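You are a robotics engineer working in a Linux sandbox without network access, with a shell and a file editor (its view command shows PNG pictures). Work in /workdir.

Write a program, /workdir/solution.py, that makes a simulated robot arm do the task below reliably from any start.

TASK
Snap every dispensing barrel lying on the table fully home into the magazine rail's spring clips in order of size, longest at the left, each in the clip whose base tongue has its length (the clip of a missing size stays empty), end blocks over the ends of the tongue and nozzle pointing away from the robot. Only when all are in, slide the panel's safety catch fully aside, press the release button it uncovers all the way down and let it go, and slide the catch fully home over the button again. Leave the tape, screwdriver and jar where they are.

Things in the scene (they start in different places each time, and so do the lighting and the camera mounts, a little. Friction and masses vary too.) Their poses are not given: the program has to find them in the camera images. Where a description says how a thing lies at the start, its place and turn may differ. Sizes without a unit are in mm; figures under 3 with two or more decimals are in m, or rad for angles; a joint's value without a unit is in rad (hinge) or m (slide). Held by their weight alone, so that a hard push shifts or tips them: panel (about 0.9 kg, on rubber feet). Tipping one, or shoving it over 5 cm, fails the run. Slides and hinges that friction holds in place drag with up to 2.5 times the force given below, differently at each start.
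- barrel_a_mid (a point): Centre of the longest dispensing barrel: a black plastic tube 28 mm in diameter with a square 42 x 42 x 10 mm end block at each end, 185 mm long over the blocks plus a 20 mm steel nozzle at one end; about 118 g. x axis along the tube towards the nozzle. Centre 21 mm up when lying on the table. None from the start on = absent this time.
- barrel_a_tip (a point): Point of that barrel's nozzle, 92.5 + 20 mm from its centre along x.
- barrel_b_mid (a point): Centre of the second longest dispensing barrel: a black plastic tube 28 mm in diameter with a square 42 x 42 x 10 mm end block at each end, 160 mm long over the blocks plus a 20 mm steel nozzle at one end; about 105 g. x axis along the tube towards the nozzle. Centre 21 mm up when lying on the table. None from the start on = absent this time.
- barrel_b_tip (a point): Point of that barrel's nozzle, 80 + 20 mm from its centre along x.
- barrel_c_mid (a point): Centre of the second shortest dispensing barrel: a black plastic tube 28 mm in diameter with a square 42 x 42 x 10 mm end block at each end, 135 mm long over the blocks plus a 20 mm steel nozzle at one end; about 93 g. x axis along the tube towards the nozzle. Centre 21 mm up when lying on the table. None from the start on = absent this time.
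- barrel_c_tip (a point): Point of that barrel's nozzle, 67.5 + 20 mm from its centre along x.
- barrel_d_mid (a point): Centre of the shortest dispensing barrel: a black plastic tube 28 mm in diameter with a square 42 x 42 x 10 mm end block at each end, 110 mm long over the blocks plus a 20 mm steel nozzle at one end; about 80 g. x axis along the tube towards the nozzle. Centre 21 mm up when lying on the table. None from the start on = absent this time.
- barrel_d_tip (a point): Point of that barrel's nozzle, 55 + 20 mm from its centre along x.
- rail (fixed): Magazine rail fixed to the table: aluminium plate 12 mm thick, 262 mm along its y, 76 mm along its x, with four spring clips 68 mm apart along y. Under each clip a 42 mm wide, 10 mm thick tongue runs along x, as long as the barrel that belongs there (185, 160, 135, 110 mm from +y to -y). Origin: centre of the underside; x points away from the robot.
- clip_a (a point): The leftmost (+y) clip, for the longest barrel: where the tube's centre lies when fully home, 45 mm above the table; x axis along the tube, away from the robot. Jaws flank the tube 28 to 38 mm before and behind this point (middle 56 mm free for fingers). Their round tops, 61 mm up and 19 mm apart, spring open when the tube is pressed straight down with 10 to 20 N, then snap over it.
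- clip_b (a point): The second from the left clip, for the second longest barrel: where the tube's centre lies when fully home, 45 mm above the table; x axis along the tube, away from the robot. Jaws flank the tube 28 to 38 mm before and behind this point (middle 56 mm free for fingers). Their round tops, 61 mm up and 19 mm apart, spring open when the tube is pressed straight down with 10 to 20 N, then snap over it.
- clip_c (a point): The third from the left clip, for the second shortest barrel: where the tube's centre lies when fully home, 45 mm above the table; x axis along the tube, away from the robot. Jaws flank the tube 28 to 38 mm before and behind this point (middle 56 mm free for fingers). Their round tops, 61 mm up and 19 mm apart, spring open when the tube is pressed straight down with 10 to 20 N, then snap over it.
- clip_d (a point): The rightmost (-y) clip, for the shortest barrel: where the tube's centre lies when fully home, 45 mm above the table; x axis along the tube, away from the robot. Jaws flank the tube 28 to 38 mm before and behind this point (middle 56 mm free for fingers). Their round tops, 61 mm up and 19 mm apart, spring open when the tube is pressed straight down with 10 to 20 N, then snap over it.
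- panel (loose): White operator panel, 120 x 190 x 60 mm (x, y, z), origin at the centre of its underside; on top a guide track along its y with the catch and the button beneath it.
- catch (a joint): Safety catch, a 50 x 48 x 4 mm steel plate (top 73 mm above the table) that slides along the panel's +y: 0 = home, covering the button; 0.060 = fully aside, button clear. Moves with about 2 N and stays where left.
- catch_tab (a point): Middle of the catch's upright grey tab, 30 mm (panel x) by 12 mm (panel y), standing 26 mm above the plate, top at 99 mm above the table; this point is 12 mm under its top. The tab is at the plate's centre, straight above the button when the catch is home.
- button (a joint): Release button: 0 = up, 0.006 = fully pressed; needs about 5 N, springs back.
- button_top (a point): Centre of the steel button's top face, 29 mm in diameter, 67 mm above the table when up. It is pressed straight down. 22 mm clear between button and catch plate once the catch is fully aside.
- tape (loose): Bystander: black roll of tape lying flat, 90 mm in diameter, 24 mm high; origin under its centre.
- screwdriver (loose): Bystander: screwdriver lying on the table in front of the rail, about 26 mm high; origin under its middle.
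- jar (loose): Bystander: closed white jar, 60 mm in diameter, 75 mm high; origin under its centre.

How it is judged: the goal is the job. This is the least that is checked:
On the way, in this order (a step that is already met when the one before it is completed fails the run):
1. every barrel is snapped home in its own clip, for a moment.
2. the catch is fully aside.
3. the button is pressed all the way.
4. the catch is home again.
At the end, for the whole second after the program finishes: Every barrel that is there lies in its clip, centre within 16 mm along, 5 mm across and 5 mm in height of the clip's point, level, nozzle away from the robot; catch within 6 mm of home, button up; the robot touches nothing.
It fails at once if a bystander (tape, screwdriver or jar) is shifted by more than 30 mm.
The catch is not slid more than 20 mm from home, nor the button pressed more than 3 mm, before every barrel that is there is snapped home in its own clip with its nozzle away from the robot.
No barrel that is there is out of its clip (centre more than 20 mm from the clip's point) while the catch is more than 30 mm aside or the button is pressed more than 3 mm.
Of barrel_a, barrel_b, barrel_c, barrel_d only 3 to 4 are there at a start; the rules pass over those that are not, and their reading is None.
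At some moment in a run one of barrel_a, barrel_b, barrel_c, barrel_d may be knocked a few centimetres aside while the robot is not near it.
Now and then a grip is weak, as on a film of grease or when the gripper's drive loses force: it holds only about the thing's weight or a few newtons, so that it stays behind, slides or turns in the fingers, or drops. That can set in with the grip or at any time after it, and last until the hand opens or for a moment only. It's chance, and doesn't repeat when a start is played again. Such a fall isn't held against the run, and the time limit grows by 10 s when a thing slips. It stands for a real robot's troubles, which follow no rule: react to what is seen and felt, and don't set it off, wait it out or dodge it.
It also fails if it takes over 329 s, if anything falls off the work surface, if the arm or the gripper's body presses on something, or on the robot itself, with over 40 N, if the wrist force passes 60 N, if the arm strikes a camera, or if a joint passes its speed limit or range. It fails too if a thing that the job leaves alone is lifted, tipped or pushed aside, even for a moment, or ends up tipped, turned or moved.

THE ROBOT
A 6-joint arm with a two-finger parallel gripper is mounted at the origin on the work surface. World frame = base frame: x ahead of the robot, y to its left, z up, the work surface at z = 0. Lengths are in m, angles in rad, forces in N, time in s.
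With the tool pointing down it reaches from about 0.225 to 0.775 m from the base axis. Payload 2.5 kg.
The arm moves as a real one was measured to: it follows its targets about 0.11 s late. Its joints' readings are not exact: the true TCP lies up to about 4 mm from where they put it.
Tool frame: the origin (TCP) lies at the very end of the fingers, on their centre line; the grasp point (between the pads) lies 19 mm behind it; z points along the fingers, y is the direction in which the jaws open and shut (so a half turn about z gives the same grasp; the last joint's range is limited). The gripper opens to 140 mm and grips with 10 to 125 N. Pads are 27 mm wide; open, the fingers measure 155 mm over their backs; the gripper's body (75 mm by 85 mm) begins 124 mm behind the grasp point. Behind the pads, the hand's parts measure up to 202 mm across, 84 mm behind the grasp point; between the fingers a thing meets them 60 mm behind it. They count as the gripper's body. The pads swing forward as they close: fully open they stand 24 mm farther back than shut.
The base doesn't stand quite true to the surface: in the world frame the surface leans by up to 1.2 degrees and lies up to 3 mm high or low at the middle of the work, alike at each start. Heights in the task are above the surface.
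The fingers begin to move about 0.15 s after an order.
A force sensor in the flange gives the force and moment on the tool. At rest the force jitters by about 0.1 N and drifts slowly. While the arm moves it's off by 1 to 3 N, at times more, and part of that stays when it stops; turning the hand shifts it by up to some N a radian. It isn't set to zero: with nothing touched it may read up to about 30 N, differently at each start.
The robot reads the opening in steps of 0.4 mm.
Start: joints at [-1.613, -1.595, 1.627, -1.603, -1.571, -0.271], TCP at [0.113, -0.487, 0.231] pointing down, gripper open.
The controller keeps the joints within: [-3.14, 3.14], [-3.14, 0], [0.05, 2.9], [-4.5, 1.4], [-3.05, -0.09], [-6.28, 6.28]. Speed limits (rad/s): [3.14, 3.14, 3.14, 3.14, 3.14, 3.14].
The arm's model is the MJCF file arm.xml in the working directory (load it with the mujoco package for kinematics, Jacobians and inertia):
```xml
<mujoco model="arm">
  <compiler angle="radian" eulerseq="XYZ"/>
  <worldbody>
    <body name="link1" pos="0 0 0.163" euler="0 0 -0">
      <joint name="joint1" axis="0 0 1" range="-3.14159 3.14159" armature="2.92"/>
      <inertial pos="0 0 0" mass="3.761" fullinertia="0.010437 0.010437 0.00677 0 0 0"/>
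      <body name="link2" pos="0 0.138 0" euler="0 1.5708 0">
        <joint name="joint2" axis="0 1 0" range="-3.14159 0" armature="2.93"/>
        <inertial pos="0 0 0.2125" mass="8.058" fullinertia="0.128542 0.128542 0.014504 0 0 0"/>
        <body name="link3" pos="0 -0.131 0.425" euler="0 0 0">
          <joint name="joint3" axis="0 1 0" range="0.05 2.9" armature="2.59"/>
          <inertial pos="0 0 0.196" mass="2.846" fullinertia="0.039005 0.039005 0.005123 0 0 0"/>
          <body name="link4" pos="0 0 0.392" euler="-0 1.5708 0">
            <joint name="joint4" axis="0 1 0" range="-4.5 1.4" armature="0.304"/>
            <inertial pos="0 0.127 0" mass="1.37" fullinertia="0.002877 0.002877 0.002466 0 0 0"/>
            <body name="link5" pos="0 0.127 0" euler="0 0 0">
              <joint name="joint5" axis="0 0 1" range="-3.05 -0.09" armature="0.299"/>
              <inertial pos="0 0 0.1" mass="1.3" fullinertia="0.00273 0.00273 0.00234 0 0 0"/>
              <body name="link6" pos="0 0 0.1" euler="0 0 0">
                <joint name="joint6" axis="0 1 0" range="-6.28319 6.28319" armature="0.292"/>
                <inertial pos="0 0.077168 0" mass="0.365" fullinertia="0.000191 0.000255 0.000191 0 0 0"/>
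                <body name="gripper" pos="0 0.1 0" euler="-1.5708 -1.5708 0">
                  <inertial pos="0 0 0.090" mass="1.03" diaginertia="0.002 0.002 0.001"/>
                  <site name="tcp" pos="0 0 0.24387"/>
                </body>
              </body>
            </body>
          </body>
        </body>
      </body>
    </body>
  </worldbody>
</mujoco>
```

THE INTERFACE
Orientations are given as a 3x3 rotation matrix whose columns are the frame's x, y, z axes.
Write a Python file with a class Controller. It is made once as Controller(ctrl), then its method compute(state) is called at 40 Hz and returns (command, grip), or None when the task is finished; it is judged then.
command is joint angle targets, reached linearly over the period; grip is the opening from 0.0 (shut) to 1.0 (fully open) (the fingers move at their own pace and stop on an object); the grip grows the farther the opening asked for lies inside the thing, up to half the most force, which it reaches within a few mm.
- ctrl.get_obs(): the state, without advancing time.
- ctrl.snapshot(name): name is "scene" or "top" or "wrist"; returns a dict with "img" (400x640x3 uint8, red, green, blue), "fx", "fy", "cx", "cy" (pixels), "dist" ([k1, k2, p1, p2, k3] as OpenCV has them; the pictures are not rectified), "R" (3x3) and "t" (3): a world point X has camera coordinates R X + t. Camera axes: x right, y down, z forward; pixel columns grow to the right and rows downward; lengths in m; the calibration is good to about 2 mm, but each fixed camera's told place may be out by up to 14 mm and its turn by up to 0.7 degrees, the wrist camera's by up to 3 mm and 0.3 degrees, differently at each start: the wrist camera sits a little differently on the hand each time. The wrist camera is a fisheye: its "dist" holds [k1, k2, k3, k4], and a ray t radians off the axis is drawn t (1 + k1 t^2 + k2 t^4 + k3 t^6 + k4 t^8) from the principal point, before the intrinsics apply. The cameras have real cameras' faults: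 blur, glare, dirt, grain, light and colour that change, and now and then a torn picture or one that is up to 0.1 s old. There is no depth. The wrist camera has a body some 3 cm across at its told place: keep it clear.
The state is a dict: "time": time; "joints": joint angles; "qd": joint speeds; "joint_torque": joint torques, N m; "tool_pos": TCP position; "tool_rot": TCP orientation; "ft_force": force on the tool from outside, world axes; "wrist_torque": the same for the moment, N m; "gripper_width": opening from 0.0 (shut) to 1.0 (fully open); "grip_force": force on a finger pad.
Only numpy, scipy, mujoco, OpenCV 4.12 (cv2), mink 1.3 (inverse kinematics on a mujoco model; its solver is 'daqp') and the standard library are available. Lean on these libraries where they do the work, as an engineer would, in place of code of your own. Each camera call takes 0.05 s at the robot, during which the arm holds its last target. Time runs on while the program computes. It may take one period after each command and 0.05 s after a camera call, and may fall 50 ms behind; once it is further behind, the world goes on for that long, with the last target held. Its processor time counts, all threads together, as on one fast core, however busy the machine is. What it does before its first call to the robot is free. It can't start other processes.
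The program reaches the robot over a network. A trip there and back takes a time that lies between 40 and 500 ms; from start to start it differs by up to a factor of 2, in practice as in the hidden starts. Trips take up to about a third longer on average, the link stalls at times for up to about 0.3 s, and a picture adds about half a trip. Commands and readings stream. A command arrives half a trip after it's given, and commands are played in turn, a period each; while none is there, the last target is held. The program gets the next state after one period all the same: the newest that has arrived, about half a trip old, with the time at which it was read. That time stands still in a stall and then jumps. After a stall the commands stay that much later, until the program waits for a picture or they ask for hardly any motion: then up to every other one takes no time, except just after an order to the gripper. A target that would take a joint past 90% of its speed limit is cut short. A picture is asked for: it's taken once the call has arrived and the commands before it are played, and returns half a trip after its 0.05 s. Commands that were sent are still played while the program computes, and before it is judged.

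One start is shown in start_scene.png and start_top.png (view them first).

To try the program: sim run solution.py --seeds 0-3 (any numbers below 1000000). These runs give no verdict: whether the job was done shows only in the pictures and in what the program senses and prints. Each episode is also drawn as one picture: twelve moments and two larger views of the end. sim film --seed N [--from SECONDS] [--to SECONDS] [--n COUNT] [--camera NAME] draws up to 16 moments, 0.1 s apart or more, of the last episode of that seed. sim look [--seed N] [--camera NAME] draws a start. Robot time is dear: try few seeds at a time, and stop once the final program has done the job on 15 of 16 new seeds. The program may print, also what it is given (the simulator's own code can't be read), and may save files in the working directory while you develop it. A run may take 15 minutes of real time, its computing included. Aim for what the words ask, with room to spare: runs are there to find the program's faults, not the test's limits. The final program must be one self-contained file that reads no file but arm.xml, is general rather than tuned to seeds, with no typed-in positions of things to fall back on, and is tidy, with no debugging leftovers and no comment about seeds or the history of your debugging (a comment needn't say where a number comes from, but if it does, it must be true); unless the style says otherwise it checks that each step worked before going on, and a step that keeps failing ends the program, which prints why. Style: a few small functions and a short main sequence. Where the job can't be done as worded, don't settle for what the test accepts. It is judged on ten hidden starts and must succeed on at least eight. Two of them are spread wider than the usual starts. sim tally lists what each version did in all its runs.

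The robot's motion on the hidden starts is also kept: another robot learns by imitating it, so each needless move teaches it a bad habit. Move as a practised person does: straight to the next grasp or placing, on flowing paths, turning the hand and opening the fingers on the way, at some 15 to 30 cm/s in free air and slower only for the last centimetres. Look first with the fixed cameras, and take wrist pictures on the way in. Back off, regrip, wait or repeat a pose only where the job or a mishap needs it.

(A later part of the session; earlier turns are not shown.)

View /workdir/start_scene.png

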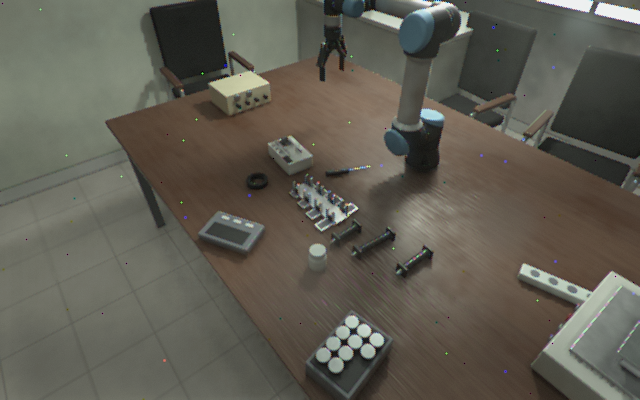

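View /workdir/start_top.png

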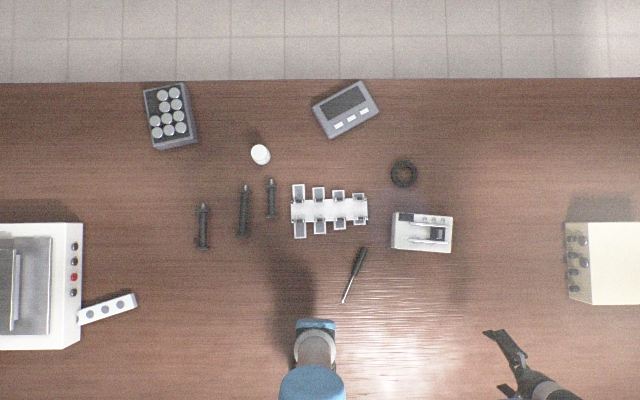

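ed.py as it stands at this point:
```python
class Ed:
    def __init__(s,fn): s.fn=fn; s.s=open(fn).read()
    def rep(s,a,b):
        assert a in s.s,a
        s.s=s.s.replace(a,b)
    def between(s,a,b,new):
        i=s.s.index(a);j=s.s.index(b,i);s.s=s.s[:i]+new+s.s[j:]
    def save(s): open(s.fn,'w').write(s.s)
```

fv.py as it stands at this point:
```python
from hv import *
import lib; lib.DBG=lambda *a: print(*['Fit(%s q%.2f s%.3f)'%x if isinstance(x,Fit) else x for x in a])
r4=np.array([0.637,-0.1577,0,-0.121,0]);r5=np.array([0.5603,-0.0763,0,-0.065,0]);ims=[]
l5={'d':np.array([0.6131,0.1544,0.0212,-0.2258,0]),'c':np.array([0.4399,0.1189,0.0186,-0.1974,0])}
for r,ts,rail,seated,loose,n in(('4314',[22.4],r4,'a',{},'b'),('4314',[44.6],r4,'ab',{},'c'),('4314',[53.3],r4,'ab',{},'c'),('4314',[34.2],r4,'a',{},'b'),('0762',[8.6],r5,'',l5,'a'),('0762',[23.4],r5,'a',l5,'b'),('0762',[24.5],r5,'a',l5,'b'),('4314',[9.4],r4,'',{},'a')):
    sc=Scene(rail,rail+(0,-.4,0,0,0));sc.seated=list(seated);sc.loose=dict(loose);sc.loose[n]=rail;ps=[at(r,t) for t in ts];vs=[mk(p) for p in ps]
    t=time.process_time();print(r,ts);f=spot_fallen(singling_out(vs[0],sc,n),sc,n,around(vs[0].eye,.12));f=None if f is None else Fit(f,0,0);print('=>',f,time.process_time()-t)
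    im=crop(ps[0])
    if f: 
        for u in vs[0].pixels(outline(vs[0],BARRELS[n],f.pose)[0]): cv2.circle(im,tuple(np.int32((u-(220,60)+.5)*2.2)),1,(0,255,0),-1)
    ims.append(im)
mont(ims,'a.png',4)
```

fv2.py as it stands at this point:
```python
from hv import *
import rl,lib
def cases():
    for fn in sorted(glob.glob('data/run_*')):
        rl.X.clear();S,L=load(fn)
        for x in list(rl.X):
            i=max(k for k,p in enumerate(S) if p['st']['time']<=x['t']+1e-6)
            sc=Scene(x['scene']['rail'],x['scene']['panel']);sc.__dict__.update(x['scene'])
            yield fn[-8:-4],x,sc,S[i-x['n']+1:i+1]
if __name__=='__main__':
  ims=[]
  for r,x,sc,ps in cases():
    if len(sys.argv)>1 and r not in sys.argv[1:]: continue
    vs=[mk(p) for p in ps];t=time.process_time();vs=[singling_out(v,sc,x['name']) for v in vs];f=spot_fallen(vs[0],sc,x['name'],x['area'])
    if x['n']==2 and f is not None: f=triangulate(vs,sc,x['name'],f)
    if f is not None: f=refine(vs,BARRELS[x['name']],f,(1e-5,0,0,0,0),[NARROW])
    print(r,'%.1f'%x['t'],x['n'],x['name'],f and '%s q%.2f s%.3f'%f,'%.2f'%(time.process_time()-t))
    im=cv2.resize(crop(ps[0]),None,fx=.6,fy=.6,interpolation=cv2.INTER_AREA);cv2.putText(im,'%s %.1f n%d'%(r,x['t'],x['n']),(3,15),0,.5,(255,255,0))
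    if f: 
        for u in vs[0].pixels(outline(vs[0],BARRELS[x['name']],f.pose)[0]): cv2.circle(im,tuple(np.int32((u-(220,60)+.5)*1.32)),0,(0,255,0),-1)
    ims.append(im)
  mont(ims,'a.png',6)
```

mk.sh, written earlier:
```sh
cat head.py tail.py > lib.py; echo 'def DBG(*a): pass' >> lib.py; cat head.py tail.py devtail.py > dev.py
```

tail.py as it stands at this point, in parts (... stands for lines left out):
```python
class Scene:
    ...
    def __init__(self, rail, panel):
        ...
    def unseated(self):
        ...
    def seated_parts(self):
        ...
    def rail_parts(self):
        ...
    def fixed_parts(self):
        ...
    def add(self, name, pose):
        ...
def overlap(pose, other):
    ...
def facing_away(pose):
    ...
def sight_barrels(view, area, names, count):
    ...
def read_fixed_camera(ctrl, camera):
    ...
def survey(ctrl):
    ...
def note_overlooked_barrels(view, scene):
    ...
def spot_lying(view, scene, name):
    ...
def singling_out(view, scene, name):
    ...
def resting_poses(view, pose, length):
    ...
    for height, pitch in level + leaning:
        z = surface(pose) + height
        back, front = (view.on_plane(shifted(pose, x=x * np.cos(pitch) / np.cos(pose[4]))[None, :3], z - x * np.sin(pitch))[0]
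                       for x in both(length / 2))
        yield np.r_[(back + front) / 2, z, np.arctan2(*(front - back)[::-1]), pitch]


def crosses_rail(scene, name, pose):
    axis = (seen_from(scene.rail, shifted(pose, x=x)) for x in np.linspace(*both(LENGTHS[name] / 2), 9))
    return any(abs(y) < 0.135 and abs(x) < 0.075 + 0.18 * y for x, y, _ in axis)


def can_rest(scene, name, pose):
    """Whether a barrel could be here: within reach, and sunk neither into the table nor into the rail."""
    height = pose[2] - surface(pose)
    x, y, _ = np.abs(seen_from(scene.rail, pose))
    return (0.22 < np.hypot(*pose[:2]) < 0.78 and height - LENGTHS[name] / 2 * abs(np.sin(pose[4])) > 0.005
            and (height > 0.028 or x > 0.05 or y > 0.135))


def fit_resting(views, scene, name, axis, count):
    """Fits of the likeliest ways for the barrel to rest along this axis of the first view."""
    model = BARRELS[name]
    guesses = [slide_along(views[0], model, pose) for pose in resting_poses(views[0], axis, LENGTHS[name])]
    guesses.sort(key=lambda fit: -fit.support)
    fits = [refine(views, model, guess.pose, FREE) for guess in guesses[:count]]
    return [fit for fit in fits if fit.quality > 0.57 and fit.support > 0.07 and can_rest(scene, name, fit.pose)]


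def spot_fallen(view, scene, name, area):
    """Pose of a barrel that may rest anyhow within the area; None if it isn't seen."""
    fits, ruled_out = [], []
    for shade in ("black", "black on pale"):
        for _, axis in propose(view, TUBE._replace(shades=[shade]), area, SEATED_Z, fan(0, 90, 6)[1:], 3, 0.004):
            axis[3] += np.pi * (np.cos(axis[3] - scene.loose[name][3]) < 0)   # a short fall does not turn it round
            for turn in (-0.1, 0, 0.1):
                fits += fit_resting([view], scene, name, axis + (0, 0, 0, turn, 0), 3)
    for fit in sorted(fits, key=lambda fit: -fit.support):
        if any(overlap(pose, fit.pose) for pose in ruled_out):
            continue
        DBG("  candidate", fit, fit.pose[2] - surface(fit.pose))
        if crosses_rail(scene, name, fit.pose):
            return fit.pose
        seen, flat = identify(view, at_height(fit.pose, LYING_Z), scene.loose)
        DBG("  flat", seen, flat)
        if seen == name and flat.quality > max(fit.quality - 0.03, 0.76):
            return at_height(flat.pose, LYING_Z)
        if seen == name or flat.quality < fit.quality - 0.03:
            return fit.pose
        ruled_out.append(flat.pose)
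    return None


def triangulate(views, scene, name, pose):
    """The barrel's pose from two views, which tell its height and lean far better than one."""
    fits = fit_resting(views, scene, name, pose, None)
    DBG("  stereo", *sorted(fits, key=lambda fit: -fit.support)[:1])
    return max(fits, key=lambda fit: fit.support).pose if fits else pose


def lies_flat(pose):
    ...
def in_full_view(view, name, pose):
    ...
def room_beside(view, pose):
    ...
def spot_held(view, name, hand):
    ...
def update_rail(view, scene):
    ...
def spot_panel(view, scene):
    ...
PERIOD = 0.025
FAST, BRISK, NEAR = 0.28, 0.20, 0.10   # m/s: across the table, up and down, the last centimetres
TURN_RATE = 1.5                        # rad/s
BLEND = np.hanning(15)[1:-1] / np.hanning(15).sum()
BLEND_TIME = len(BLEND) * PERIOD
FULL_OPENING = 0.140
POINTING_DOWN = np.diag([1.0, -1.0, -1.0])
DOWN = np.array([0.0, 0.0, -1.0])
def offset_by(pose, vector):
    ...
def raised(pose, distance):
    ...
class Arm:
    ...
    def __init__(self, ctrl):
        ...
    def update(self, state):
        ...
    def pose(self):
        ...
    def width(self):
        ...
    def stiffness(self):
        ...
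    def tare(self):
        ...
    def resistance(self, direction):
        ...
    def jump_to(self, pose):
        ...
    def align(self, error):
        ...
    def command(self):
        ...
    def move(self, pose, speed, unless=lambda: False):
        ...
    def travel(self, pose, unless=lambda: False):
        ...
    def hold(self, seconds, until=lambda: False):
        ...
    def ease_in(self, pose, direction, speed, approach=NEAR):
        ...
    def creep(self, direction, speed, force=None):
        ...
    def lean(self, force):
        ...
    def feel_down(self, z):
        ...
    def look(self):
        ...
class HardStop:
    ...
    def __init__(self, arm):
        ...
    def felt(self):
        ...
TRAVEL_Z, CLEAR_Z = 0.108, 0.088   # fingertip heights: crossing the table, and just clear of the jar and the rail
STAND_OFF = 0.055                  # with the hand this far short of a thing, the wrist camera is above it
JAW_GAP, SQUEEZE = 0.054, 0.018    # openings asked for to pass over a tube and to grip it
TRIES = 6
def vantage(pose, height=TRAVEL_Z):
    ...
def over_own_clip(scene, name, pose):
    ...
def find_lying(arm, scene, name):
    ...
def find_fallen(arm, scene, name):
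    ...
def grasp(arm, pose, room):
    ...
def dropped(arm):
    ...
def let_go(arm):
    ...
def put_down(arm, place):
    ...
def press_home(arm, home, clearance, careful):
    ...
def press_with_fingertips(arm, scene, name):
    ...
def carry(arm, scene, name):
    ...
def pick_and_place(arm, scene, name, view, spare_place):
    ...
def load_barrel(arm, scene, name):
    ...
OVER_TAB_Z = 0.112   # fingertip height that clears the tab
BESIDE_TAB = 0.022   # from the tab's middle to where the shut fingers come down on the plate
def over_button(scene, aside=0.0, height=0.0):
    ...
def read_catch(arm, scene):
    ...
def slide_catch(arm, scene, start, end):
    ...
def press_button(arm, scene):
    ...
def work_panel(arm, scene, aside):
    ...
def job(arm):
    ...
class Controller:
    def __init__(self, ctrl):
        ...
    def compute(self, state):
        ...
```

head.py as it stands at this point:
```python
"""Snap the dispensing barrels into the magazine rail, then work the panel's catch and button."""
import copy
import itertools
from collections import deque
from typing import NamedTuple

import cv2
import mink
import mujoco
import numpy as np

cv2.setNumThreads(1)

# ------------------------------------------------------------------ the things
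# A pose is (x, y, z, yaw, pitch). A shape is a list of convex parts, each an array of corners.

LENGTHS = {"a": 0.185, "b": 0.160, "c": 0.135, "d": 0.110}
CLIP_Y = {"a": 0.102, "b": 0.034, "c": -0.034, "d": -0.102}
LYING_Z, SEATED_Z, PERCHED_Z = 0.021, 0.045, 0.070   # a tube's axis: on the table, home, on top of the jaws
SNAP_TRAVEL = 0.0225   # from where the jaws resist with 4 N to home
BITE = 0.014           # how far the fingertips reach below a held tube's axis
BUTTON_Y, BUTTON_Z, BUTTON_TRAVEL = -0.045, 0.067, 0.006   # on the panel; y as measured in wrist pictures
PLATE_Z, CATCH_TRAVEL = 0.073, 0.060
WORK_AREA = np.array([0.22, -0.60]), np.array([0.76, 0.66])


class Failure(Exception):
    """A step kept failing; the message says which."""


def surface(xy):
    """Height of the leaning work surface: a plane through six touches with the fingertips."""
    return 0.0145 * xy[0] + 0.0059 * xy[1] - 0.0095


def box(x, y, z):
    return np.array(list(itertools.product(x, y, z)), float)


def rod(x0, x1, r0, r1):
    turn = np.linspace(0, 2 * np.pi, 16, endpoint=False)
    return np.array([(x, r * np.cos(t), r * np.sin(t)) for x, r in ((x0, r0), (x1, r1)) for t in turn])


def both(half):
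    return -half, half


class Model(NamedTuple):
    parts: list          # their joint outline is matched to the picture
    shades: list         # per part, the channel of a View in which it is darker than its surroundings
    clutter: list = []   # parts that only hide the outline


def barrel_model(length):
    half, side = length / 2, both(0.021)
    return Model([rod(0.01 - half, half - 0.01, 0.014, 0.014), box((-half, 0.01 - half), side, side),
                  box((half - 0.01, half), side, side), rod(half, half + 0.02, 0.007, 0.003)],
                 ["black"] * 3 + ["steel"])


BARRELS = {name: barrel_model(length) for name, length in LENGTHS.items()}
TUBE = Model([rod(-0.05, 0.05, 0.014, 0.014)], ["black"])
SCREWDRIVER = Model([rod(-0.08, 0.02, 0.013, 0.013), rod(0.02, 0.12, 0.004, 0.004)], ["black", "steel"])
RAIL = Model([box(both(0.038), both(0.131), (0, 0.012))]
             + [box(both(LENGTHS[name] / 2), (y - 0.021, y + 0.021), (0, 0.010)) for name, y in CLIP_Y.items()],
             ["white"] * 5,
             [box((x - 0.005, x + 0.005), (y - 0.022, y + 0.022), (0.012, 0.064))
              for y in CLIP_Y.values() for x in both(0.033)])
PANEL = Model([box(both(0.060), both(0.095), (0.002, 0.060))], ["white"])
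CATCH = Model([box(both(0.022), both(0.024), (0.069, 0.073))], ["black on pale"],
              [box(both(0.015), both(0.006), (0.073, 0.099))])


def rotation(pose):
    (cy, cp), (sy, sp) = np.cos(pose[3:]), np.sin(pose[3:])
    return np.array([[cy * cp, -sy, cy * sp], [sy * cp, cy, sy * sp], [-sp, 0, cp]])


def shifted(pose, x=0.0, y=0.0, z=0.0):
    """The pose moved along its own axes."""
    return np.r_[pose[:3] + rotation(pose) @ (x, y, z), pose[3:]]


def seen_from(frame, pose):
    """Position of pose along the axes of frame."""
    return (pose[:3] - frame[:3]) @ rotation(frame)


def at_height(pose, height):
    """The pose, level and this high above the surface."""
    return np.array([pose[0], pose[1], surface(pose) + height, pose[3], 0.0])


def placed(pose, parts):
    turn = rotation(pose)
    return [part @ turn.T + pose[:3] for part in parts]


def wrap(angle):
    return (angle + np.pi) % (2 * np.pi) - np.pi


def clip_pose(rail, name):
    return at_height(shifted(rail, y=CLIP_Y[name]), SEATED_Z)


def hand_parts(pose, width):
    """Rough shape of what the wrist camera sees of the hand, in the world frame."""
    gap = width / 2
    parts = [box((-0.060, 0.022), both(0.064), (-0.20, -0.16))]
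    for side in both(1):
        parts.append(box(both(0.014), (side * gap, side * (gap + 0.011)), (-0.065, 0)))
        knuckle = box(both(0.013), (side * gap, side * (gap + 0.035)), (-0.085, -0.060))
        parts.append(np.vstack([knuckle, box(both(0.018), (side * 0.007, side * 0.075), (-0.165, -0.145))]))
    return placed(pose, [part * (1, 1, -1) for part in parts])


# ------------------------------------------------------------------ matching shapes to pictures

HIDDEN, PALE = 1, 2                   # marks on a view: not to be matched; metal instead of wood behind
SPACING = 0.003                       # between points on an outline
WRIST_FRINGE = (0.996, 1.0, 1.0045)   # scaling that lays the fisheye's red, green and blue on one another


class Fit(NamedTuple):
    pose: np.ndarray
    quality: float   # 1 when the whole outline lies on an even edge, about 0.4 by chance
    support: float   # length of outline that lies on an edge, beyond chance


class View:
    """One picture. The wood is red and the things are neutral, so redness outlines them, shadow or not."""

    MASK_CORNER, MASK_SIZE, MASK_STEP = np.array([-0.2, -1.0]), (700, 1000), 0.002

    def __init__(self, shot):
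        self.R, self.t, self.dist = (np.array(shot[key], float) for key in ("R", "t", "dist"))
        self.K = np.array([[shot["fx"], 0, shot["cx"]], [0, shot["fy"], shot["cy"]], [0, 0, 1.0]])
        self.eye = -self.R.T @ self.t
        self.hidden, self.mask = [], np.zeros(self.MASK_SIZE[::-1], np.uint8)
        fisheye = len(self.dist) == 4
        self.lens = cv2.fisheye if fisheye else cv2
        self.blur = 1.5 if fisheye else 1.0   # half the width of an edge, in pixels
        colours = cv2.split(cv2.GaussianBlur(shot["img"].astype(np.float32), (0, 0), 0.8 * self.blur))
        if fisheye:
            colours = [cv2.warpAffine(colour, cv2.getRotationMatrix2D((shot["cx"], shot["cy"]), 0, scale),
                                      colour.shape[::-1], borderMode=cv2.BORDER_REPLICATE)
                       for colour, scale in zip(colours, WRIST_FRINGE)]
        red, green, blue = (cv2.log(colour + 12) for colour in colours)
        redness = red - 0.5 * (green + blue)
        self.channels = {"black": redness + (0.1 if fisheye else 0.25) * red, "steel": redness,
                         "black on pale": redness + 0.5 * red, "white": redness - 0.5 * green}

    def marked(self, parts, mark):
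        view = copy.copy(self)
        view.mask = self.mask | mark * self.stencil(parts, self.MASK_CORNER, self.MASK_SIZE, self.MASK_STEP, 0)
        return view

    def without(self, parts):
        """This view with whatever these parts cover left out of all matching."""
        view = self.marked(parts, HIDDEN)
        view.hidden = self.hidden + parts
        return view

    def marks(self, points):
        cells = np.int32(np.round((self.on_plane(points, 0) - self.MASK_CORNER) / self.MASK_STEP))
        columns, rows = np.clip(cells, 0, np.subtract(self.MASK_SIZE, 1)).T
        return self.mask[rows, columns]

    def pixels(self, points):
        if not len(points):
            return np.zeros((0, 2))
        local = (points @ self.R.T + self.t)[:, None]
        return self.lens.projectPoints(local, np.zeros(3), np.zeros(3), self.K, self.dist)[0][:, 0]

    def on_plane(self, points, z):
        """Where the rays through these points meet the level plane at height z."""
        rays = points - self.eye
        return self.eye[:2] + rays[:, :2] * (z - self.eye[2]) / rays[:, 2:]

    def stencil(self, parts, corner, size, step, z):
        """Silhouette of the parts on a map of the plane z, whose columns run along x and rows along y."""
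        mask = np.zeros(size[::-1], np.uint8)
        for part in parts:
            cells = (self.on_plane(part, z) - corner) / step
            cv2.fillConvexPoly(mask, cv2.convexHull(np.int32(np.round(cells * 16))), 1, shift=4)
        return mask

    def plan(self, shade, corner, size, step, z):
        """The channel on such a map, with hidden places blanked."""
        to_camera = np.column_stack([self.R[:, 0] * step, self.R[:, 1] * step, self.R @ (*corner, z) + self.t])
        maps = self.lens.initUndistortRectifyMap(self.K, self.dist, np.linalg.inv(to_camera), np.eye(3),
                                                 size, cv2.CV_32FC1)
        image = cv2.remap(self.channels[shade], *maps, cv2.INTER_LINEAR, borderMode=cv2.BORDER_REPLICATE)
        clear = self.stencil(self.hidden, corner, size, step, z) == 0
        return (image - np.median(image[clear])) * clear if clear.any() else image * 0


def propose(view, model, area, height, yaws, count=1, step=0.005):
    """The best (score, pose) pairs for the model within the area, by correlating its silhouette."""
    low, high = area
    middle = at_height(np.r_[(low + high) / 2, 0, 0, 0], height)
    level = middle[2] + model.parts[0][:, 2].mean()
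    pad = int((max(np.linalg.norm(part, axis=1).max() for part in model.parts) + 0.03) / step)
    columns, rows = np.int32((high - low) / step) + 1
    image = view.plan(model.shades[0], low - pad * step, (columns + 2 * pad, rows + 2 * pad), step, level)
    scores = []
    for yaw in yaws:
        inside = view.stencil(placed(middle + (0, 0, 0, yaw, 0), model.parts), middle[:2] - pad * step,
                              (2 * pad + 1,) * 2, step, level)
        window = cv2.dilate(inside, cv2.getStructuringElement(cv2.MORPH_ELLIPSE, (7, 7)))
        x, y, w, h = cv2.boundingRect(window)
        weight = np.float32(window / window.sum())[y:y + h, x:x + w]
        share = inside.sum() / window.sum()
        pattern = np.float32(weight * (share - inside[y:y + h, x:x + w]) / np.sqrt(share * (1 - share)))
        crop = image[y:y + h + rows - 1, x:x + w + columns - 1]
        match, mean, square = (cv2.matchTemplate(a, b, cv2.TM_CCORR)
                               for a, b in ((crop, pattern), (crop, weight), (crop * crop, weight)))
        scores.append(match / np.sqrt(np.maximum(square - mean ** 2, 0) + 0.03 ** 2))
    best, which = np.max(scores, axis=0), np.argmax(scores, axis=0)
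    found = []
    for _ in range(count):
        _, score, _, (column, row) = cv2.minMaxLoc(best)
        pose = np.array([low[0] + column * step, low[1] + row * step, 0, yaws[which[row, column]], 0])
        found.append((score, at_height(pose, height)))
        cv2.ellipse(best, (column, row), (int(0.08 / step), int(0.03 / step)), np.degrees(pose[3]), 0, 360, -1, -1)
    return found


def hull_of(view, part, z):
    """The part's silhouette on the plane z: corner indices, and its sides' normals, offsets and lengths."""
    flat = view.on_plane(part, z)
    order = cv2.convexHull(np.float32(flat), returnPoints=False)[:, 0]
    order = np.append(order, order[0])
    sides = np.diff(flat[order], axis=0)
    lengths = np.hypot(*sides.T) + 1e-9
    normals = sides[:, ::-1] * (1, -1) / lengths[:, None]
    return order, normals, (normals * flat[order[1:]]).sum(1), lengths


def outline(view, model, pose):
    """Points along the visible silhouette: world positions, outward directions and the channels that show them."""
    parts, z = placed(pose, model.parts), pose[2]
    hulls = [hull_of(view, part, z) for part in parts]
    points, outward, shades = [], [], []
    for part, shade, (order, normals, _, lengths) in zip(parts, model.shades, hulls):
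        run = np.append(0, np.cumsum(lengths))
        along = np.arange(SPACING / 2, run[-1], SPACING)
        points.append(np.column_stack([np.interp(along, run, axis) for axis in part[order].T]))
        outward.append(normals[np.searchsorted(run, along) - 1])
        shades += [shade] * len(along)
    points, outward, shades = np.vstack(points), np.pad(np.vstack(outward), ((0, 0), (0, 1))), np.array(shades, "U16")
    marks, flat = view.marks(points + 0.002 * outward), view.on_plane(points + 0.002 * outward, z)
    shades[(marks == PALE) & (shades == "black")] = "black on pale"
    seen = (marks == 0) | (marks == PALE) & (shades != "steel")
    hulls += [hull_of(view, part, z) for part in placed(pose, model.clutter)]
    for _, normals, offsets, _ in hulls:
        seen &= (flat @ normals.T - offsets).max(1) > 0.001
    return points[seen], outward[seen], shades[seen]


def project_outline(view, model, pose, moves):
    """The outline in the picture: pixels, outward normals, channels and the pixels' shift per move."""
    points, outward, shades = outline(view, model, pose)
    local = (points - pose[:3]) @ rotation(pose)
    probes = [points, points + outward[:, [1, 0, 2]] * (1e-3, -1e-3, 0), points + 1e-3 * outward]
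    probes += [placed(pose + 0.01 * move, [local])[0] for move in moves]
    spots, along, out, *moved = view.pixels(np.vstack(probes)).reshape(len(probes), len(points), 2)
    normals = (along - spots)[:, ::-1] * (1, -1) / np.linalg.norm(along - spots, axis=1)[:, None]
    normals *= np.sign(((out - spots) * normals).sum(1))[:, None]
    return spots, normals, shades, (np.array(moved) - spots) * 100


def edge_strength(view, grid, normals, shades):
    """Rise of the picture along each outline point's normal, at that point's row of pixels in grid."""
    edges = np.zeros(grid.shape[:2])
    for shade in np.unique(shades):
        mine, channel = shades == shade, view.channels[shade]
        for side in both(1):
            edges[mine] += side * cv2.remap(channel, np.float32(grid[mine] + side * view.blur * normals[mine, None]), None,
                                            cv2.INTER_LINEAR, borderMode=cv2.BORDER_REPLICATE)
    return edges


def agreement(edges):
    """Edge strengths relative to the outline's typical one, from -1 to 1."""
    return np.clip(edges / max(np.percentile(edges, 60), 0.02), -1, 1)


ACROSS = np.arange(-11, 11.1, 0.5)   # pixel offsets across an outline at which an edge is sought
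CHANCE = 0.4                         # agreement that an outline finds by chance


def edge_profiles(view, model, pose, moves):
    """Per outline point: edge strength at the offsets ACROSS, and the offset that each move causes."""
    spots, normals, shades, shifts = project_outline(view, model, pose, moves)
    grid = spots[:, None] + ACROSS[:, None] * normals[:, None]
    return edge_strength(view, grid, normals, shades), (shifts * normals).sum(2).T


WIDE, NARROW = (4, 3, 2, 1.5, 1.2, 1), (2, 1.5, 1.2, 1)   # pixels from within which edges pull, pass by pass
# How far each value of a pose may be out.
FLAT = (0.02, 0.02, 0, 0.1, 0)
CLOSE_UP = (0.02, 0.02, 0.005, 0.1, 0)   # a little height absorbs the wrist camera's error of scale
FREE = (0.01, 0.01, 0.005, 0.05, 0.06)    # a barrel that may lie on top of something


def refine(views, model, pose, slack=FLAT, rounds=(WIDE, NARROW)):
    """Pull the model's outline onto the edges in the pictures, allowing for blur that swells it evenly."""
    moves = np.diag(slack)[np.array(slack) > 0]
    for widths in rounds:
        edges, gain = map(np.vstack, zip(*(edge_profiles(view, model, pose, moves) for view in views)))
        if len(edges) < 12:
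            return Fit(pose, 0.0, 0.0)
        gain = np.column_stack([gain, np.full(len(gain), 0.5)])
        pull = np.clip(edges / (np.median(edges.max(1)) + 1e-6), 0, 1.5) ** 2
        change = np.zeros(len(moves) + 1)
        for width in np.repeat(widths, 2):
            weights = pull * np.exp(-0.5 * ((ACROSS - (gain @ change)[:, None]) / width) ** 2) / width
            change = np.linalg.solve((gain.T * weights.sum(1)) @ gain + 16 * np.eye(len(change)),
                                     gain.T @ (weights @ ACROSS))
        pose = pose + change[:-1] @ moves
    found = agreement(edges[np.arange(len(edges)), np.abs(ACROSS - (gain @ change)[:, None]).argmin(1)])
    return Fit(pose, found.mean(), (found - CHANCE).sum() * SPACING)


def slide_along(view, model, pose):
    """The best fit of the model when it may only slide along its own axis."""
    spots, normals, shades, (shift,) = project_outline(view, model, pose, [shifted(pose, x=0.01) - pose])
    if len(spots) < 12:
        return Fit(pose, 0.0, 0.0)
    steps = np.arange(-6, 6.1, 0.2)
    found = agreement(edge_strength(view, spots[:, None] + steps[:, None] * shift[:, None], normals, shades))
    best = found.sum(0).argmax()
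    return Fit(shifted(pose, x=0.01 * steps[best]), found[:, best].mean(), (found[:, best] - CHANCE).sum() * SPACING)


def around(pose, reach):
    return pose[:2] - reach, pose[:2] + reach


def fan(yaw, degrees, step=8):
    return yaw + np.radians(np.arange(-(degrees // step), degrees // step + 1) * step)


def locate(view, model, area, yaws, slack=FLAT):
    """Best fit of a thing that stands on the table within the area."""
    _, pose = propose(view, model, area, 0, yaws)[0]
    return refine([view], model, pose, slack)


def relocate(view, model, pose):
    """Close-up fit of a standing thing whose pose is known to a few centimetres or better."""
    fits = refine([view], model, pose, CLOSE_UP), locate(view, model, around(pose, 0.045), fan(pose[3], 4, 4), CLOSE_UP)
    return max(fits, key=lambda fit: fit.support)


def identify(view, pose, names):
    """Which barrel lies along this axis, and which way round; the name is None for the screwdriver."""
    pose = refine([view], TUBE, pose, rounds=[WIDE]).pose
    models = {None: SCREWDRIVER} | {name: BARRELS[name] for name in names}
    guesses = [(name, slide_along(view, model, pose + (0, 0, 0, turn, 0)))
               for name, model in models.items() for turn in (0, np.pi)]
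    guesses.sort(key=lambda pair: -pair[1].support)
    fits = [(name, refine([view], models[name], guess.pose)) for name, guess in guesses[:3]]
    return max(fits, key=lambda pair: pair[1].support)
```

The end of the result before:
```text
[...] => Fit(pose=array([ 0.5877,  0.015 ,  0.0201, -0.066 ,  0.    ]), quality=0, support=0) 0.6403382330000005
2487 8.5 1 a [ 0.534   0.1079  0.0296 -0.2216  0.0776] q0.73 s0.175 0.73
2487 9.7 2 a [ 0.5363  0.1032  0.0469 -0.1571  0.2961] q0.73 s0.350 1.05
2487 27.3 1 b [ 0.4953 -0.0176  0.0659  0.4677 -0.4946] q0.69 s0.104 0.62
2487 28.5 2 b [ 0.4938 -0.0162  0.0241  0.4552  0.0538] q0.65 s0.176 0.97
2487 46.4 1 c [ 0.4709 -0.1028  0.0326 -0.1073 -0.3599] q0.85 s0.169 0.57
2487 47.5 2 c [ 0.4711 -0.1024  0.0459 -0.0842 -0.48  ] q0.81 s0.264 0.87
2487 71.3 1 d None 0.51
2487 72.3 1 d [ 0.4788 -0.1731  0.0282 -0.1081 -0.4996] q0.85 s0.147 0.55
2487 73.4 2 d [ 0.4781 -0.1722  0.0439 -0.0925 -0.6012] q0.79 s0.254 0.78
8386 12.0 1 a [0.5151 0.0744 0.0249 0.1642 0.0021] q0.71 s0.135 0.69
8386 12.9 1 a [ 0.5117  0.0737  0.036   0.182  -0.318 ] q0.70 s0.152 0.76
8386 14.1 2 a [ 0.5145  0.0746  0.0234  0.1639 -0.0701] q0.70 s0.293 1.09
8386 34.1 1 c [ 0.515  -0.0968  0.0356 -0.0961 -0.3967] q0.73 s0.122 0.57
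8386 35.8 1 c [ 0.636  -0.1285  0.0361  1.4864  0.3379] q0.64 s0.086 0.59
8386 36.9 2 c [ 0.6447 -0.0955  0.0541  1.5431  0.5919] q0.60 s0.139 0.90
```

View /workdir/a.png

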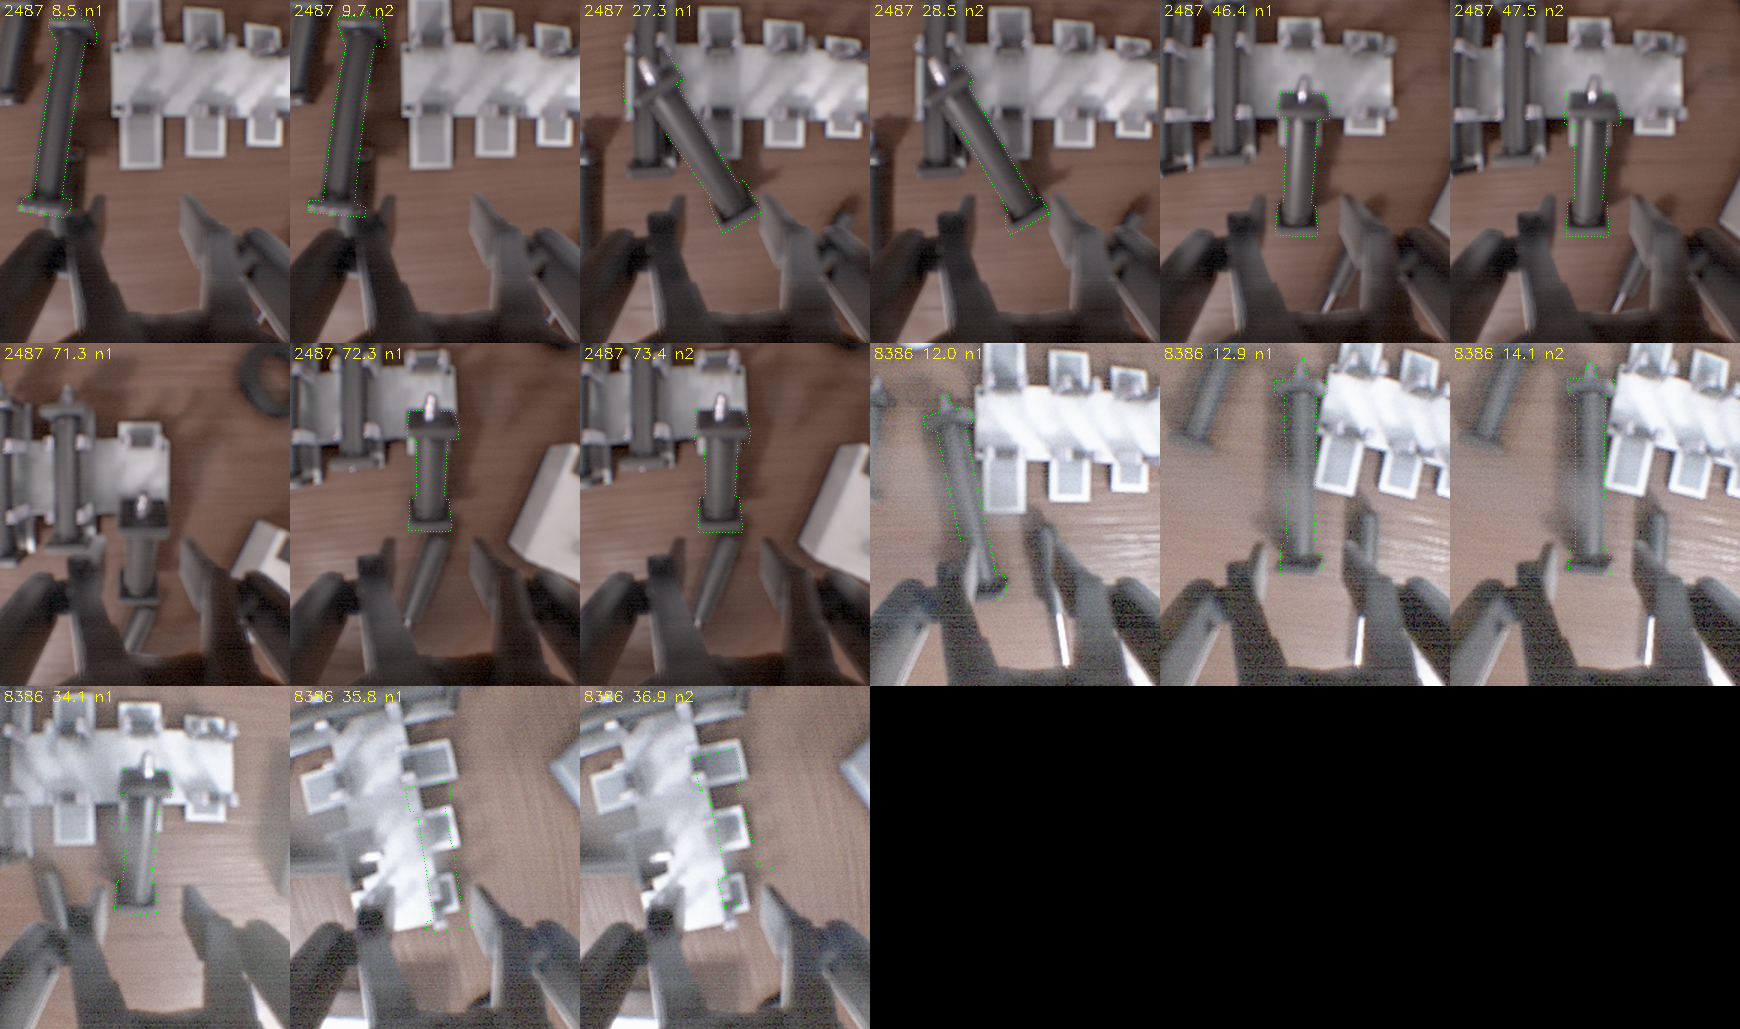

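```bash
cd /workdir; python - <<'E'
from ed import Ed
e=Ed('tail.py')
e.between("def crosses_rail","def fit_resting",'''def axis_of(name, pose):
    return placed(pose, [box(np.linspace(*both(LENGTHS[name] / 2), 15), (0,), (0,))])[0]


def crosses_rail(scene, name, pose):
    x, y, _ = seen_from(scene.rail, axis_of(name, pose)).T
    return ((abs(y) < 0.135) & (abs(x) < 0.075 + 0.18 * y)).any()


def sunk(scene, name, pose):
    """How deep the barrel would reach into the table, the rail's plate or a seated barrel."""
    x, y, z = seen_from(scene.rail, axis_of(name, pose)).T
    floor = np.where((abs(x) < 0.038) & (abs(y) < 0.131), 0.012 + LYING_Z, LYING_Z)
    for other in scene.seated:
        floor[(abs(x) < LENGTHS[other] / 2) & (abs(y - CLIP_Y[other]) < 0.018)] = SEATED_Z + 0.02
    return (floor - z - scene.rail[2] + surface(pose)).max()


def plausible(view, name, fit):
    """Whether the fit is fair, within reach, and shows no wood where the tube should be."""
    spots = np.float32(view.pixels(axis_of(name, fit.pose)[1:-1])[None])
    redness = cv2.remap(view.channels["steel"], spots, None, cv2.INTER_LINEAR)
    wooden = (redness > np.median(view.channels["steel"][::8, ::8]) - 0.07).mean()
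    return fit.quality > 0.57 and fit.support > 0.07 and wooden < 0.2 and 0.22 < np.hypot(*fit.pose[:2]) < 0.78


''')
e.rep('''    return [fit for fit in fits if fit.quality > 0.57 and fit.support > 0.07 and can_rest(scene, name, fit.pose)]''','''    return [fit for fit in fits if plausible(views[0], name, fit)]''')
e.rep("def fit_resting(views, scene, name,","def fit_resting(views, name,");e.rep("fit_resting([view], scene, ","fit_resting([view], ")
e.rep("    fits = fit_resting(views, scene, name, pose, None)","    fits = [fit for fit in fit_resting(views, name, pose, None) if sunk(scene, name, fit.pose) < 0.012]")
e.rep('''        if any(overlap(pose, fit.pose) for pose in ruled_out):''','''        if fit.pose[2] < surface(fit.pose) or any(overlap(pose, fit.pose) for pose in ruled_out):''')
e.rep(".pose if fits else pose",".pose if fits else raised(pose, max(sunk(scene, name, pose), 0) / 2)")
e.save()
e=Ed('head.py')
e.rep('''    """Position of pose along the axes of frame."""
    return (pose[:3] - frame[:3])''','''    """Position of a pose, or of points, along the axes of the frame."""
    return (pose[..., :3] - frame[:3])''');e.save()
E
sh mk.sh; OMP_NUM_THREADS=1 python fv.py | grep '=>' | cut -c1-110;  OMP_NUM_THREADS=1 python fv2.py; (cat dev.py; sed 's/DROPSPEC/{"a":.07,"b":.2,"c":.05,"d":.12}/' droptail.py) > drop.py; sim run drop.py --seeds 6,7
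```

```text
=> Fit(pose=array([ 0.5594, -0.0848,  0.0212,  0.6211, -0.0406]), quality=0, support=0) 0.810185289
=> Fit(pose=array([ 0.5473, -0.179 ,  0.0167, -0.2036,  0.0707]), quality=0, support=0) 0.8905301710000002
=> Fit(pose=array([ 0.6345, -0.192 ,  0.048 , -0.127 , -0.2439]), quality=0, support=0) 1.001832275
=> Fit(pose=array([ 0.6422, -0.1245,  0.0568, -0.1202, -0.0291]), quality=0, support=0) 1.063539393
=> Fit(pose=array([ 0.5363,  0.109 ,  0.0312, -0.2545,  0.0765]), quality=0, support=0) 1.2335583029999997
=> Fit(pose=array([ 0.48  , -0.0184,  0.0132,  0.2419, -0.0208]), quality=0, support=0) 1.1696693530000006
=> Fit(pose=array([ 0.4821, -0.019 ,  0.0177,  0.2453, -0.0113]), quality=0, support=0) 0.9986914470000006
=> Fit(pose=array([ 0.5877,  0.015 ,  0.0201, -0.066 ,  0.    ]), quality=0, support=0) 0.9784055120000001
2487 8.5 1 a [ 0.534   0.1079  0.0296 -0.2216  0.0776] q0.73 s0.175 1.15
2487 9.7 2 a [ 0.5363  0.1032  0.0469 -0.1571  0.2961] q0.73 s0.350 1.66
2487 27.3 1 b [ 0.4953 -0.0176  0.0659  0.4677 -0.4946] q0.69 s0.104 1.01
2487 28.5 2 b [ 0.49   -0.0193  0.049   0.4529 -0.4836] q0.65 s0.177 1.44
2487 46.4 1 c [ 0.4709 -0.1028  0.0326 -0.1073 -0.3599] q0.85 s0.169 0.92
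2487 47.5 2 c [ 0.4711 -0.1024  0.0459 -0.0842 -0.48  ] q0.81 s0.264 1.36
2487 71.3 1 d None 0.81
2487 72.3 1 d [ 0.4789 -0.1732  0.0273 -0.1057 -0.4987] q0.86 s0.148 0.90
2487 73.4 2 d [ 0.4781 -0.1722  0.0439 -0.0925 -0.6012] q0.79 s0.254 1.27
8386 12.0 1 a [0.5151 0.0744 0.0249 0.1642 0.0021] q0.71 s0.135 0.96
8386 12.9 1 a [ 0.5117  0.0737  0.036   0.182  -0.318 ] q0.70 s0.152 1.01
8386 14.1 2 a [ 0.5145  0.0746  0.0234  0.1639 -0.0701] q0.70 s0.293 1.45
8386 34.1 1 c [ 0.515  -0.0968  0.0356 -0.0961 -0.3967] q0.73 s0.122 0.93
8386 35.8 1 c None 0.87
8386 36.9 2 c None 1.21
seed 6: ran (111.28 s, 5.9 s of it while the program computed)
  peaks (forces smoothed over 0.04 s; joint_speed as a share of its limit): {'wrist_N': 31.46, 'joint_speed': 0.75}
  printed:
    data/run_218582746022.pkl
    0.0 [ 0.5947 -0.0731 -0.0013 -0.0324  0.    ] [ 0.4858 -0.3727 -0.0047 -0.222   0.    ] {'c': array([0.3888, 0.4729, 0.02  , 0.5016, 0.    ]), 'a': array([0.4047, 0.4003, 0.0189, 0.4596, 0.    ]), 'd': array([ 0.5805,  0.1729,  0.0211, -0.1766,  0.    ])}
    4.7 lying a a Fit([0.4086 0.4049 0.0198 0.4566 0.    ] q0.73 s0.172)
    6.2 grip 0.0245 58.2119 0.0440
    8.0 INJECT drop a
    Barrel a slipped from the fingers.
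    9.4   candidate Fit([0.5075 0.0929 0.0379 0.8893 0.2634] q0.70 s0.145) 0.0395
    9.4   flat a Fit([0.5017 0.0933 0.0194 0.8285 0.    ] q0.64 s0.123)
    9.4 fallen a [0.5075 0.0929 0.0379 0.8893 0.2634]
    11.1   candidate Fit([0.5038 0.0956 0.0334 0.8185 0.2839] q0.73 s0.150) 0.0350
    11.1   flat a Fit([0.5016 0.0927 0.0194 0.8246 0.    ] q0.70 s0.138)
    11.1 fallen a [0.5038 0.0956 0.0334 0.8185 0.2839]
    12.5   stereo Fit([0.5017 0.0925 0.0219 0.828  0.0405] q0.73 s0.286)
    19.4 grip 0.0242 62.2060 0.0320
    21.0 held [0.0011 0.0008 0.014 ] [-0.0017  0.    ] 0.6885 rail Fit([ 0.5953 -0.0668  0.0055 -0.0368  0.    ] q0.83 s0.327)
    25.4 press True force 7.2133 bottom 0.0052 at 0.0036
    Barrel a did not bottom where it should.
    26.7   candidate Fit([ 0.5991  0.0346  0.0443 -0.0319 -0.003 ] q0.75 s0.183) 0.0450
    26.7 fallen a [ 0.5991  0.0346  0.0443 -0.0319 -0.003 ]
    30.4 press True force 6.3837 bottom 0.0000 at -0.0002
    33.0 lying c c Fit([0.3933 0.4771 0.02   0.5074 0.    ] q0.75 s0.144)
    34.4 grip 0.0245 57.9508 0.0440
    37.0 INJECT drop c
    Barrel c slipped from the fingers.
    38.3   candidate Fit([ 0.5221 -0.0958  0.0357  0.3308  0.5582] q0.63 s0.080) 0.0382
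    38.3 fallen c [ 0.5221 -0.0958  0.0357  0.3308  0.5582]
    39.6   stereo
    46.5 grip 0.0300 46.5761 0.0220
    Barrel c slipped from the fingers.
    47.7   candidate Fit([ 0.5173 -0.0814  0.0398 -0.5057 -0.4225] q0.79 s0.143) 0.0423
    47.7 fallen c [ 0.5173 -0.0814  0.0398 -0.5057 -0.4225]
    49.0   stereo Fit([ 0.5167 -0.0808  0.0428 -0.5037 -0.4357] q0.74 s0.250)
    55.2 grip 0.0249 53.0679 0.0230
    56.5 held [0.0022 0.0001 0.014 ] [-0.0029  0.    ] 0.7248 rail Fit([ 0.5949 -0.0666  0.0047 -0.0309  0.    ] q0.85 s0.344)
    61.1 press True force 4.6088 bottom 0.0000 at -0.0014
    63.2 lying d d Fit([ 0.5822  0.1829  0.0211 -0.2302  0.    ] q0.74 s0.123)
    64.7 grip 0.0245 58.1575 0.0440
    66.1 INJECT drop d
    Barrel d slipped from the fingers.
    67.7   candidate Fit([ 0.5342 -0.1339  0.0288 -0.0041  0.2953] q0.75 s0.101) 0.0313
    67.7 fallen d [ 0.5342 -0.1339  0.0288 -0.0041  0.2953]
    69.0   stereo Fit([ 0.5371 -0.1346  0.0357  0.0088 -0.0284] q0.62 s0.131)
    72.8 grip 0.0184 9.1152 0.0220
    74.4 grip 0.0184 10.2280 0.0220
    No grip on barrel d.
    76.0   candidate Fit([ 0.5338 -0.1338  0.0266 -0.0221 -0.4534] q0.74 s0.095) 0.0291
    76.0 fallen d [ 0.5338 -0.1338  0.0266 -0.0221 -0.4534]
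    77.3   stereo Fit([ 0.5368 -0.134   0.0273 -0.0114 -0.0984] q0.63 s0.138)
    80.5 grip 0.0184 9.0042 0.0220
    82.1 grip 0.0184 8.8493 0.0220
    No grip on barrel d.
    83.7   candidate Fit([ 0.5354 -0.1341  0.0215 -0.031  -0.0123] q0.72 s0.094) 0.0240
    83.7 fallen d [ 0.5354 -0.1341  0.0215 -0.031  -0.0123]
    84.9   stereo Fit([ 0.5367 -0.1339  0.03   -0.0188 -0.0667] q0.66 s0.157)
    88.3 grip 0.0184 8.7505 0.0220
    89.9 grip 0.0184 8.5345 0.0220
    No grip on barrel d.
    91.5   candidate Fit([ 0.5332 -0.1338  0.0212 -0.0308 -0.4331] q0.76 s0.103) 0.0238
    91.5 fallen d [ 0.5332 -0.1338  0.0212 -0.0308 -0.4331]
    92.8   stereo Fit([ 0.5356 -0.1341  0.0278 -0.019  -0.0629] q0.65 s0.149)
    96.0 grip 0.0184 8.5898 0.0220
    97.6 grip 0.0184 8.3467 0.0220
    No grip on barrel d.
    99.2   candidate Fit([ 0.533  -0.1341  0.0294 -0.0292  0.2643] q0.73 s0.097) 0.0320
    99.2 fallen d [ 0.533  -0.1341  0.0294 -0.0292  0.2643]
    100.5   stereo Fit([ 0.5339 -0.133   0.036  -0.0231 -0.5341] q0.68 s0.151)
    105.1 grip 0.0184 9.2239 0.0220
    106.7 grip 0.0184 9.1593 0.0220
    No grip on barrel d.
    108.5   candidate Fit([ 0.535  -0.1334  0.0329 -0.0564  0.3011] q0.73 s0.095) 0.0354
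    108.5 fallen d [ 0.535  -0.1334  0.0329 -0.0564  0.3011]
    109.9   stereo Fit([ 0.5339 -0.1334  0.0347 -0.0127 -0.5244] q0.71 s0.167)
    Stopped: barrel d is still not home after 6 tries
seed 7: ran (92.27 s, 3.07 s of it while the program computed)
  peaks (forces smoothed over 0.04 s; joint_speed as a share of its limit): {'wrist_N': 21.13, 'joint_speed': 0.88}
  printed:
    data/run_218582686823.pkl
    0.0 [ 0.6883  0.0017  0.0005 -0.076   0.    ] [ 0.5366 -0.2971 -0.0035  0.1188  0.    ] {'a': array([ 0.4567,  0.0903,  0.019 , -0.0995,  0.    ]), 'b': array([ 0.5058,  0.199 ,  0.0199, -0.1398,  0.    ]), 'c': array([0.4406, 0.4006, 0.0202, 0.736 , 0.    ]), 'd': array([0.3955, 0.4888, 0.0202, 0.4562, 0.    ])}
    3.3 lying a a Fit([ 0.456   0.097   0.0187 -0.108   0.    ] q0.86 s0.239)
    4.7 grip 0.0245 61.1296 0.0440
    5.7 INJECT drop a
    Barrel a slipped from the fingers.
    7.2   candidate Fit([ 0.6176  0.107   0.0266  0.077  -0.0671] q0.81 s0.198) 0.0265
    7.2 fallen a [ 0.6176  0.107   0.0266  0.077  -0.0671]
    8.6   stereo Fit([ 0.615   0.1076  0.0522  0.0908 -0.3668] q0.82 s0.359)
    13.7 grip 0.0245 63.7321 0.0220
    14.7 held [0.0008 0.0021 0.014 ] [-0.0143  0.    ] 0.7675 rail Fit([ 0.6865  0.0062  0.0068 -0.0778  0.    ] q0.88 s0.356)
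    18.6 press True force 10.1868 bottom 0.0033 at 0.0001
    20.7 lying b b Fit([ 0.5044  0.2036  0.02   -0.1452  0.    ] q0.87 s0.223)
    22.0 grip 0.0245 61.6031 0.0440
    22.6 INJECT drop b
    Barrel b slipped from the fingers.
    24.3   candidate Fit([ 0.5396  0.1878  0.0203 -0.1314  0.0106] q0.87 s0.151) 0.0209
    24.3   flat b Fit([ 0.5396  0.1878  0.0204 -0.1347  0.    ] q0.86 s0.149)
    24.3 fallen b [ 0.5396  0.1878  0.0204 -0.1347  0.    ]
    25.5   candidate Fit([ 0.5401  0.1873  0.0212 -0.1311 -0.033 ] q0.87 s0.225) 0.0218
    25.5   flat b Fit([ 0.5402  0.1873  0.0204 -0.1319  0.    ] q0.88 s0.226)
    25.5 fallen b [ 0.5402  0.1873  0.0204 -0.1319  0.    ]
    27.3 grip 0.0245 61.8729 0.0440
    29.0 held [-0.0008  0.0026  0.014 ] [-0.0023  0.    ] 0.7463 rail Fit([ 0.6859  0.0055  0.0042 -0.0756  0.    ] q0.90 s0.354)
    31.2 press True force 6.9610 bottom 0.0003 at 0.0004
    33.9 lying c c Fit([0.4395 0.4051 0.0203 0.732  0.    ] q0.89 s0.204)
    35.3 grip 0.0245 62.0649 0.0440
    37.4 INJECT drop c
    Barrel c slipped from the fingers.
    38.8   candidate Fit([ 0.6093 -0.0195  0.0368 -0.1792 -0.312 ] q0.81 s0.152) 0.0376
    38.8 fallen c [ 0.6093 -0.0195  0.0368 -0.1792 -0.312 ]
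    40.1   stereo Fit([ 0.6075 -0.0186  0.0482 -0.1753 -0.4853] q0.84 s0.303)
    46.2 grip 0.0245 62.1859 0.0390
    47.2 held [ 0.0018 -0.0003  0.014 ] [-0.0004  0.    ] 0.8095 rail Fit([ 0.6855  0.0064  0.0055 -0.0771  0.    ] q0.85 s0.284)
    51.1 press True force 4.9118 bottom 0.0006 at 0.0010
    54.4 lying d d Fit([0.3954 0.4947 0.0201 0.428  0.    ] q0.86 s0.169)
    55.8 grip 0.0245 62.4181 0.0440
    58.2 INJECT drop d
    Barrel d slipped from the fingers.
    59.9   candidate Fit([ 0.5793 -0.0581  0.02   -0.6605 -0.0357] q0.77 s0.098) 0.0214
    59.9 fallen d [ 0.5793 -0.0581  0.02   -0.6605 -0.0357]
    61.1   candidate Fit([ 0.584  -0.0594  0.0365 -0.6809  0.0148] q0.80 s0.134) 0.0379
    61.1 fallen d [ 0.584  -0.0594  0.0365 -0.6809  0.0148]
    62.4   stereo Fit([ 0.5823 -0.0583  0.027  -0.6705 -0.0172] q0.78 s0.257)
    68.1 grip 0.0242 62.8018 0.0320
    69.5 held [ 0.0003 -0.0007  0.014 ] [-0.0015  0.    ] 0.8096 rail Fit([ 0.6847  0.006   0.0078 -0.0741  0.    ] q0.86 s0.183)
    73.3 press True force 4.4146 bottom 0.0050 at 0.0046
    Barrel d did not bottom where it should.
    74.6   candidate Fit([ 0.6774 -0.0954  0.0461 -0.0788  0.0136] q0.85 s0.167) 0.0464
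    74.6 fallen d [ 0.6774 -0.0954  0.0461 -0.0788  0.0136]
    77.9 press True force 9.6876 bottom 0.0000 at -0.0004
    79.8 panel Fit([ 0.5328 -0.2907  0.0003  0.1207  0.    ] q0.88 s0.343) [-0.001  -0.0424  0.    ] 0.8265 0.0998
    81.4 plate 0.0731
    82.5 slid 3.6263 4.2655
    83.5 stop 0.0126 7.7709 3.4857
    84.7 panel Fit([ 0.5332 -0.2875 -0.0001  0.1215  0.    ] q0.89 s0.227) [-0.0023  0.0137  0.    ] 0.7426 0.0576
    86.1 button True 0.0060 11.1380
    88.4 plate 0.0732
    89.6 slid 2.0234 8.3390
    89.9 stop 0.0025 5.0999 8.8620
    90.9 panel Fit([ 0.5331 -0.2873  0.      0.1216  0.    ] q0.89 s0.231) [-0.002  -0.0445  0.    ] 0.8709 0.0622
    Done: barrels a, b, c, d are home, the button was pressed and the catch is shut.
seed 6 drawn, picture: /workdir/pics/film_28_6.png
seed 7 drawn, picture: /workdir/pics/film_28_7.png
2 run
```

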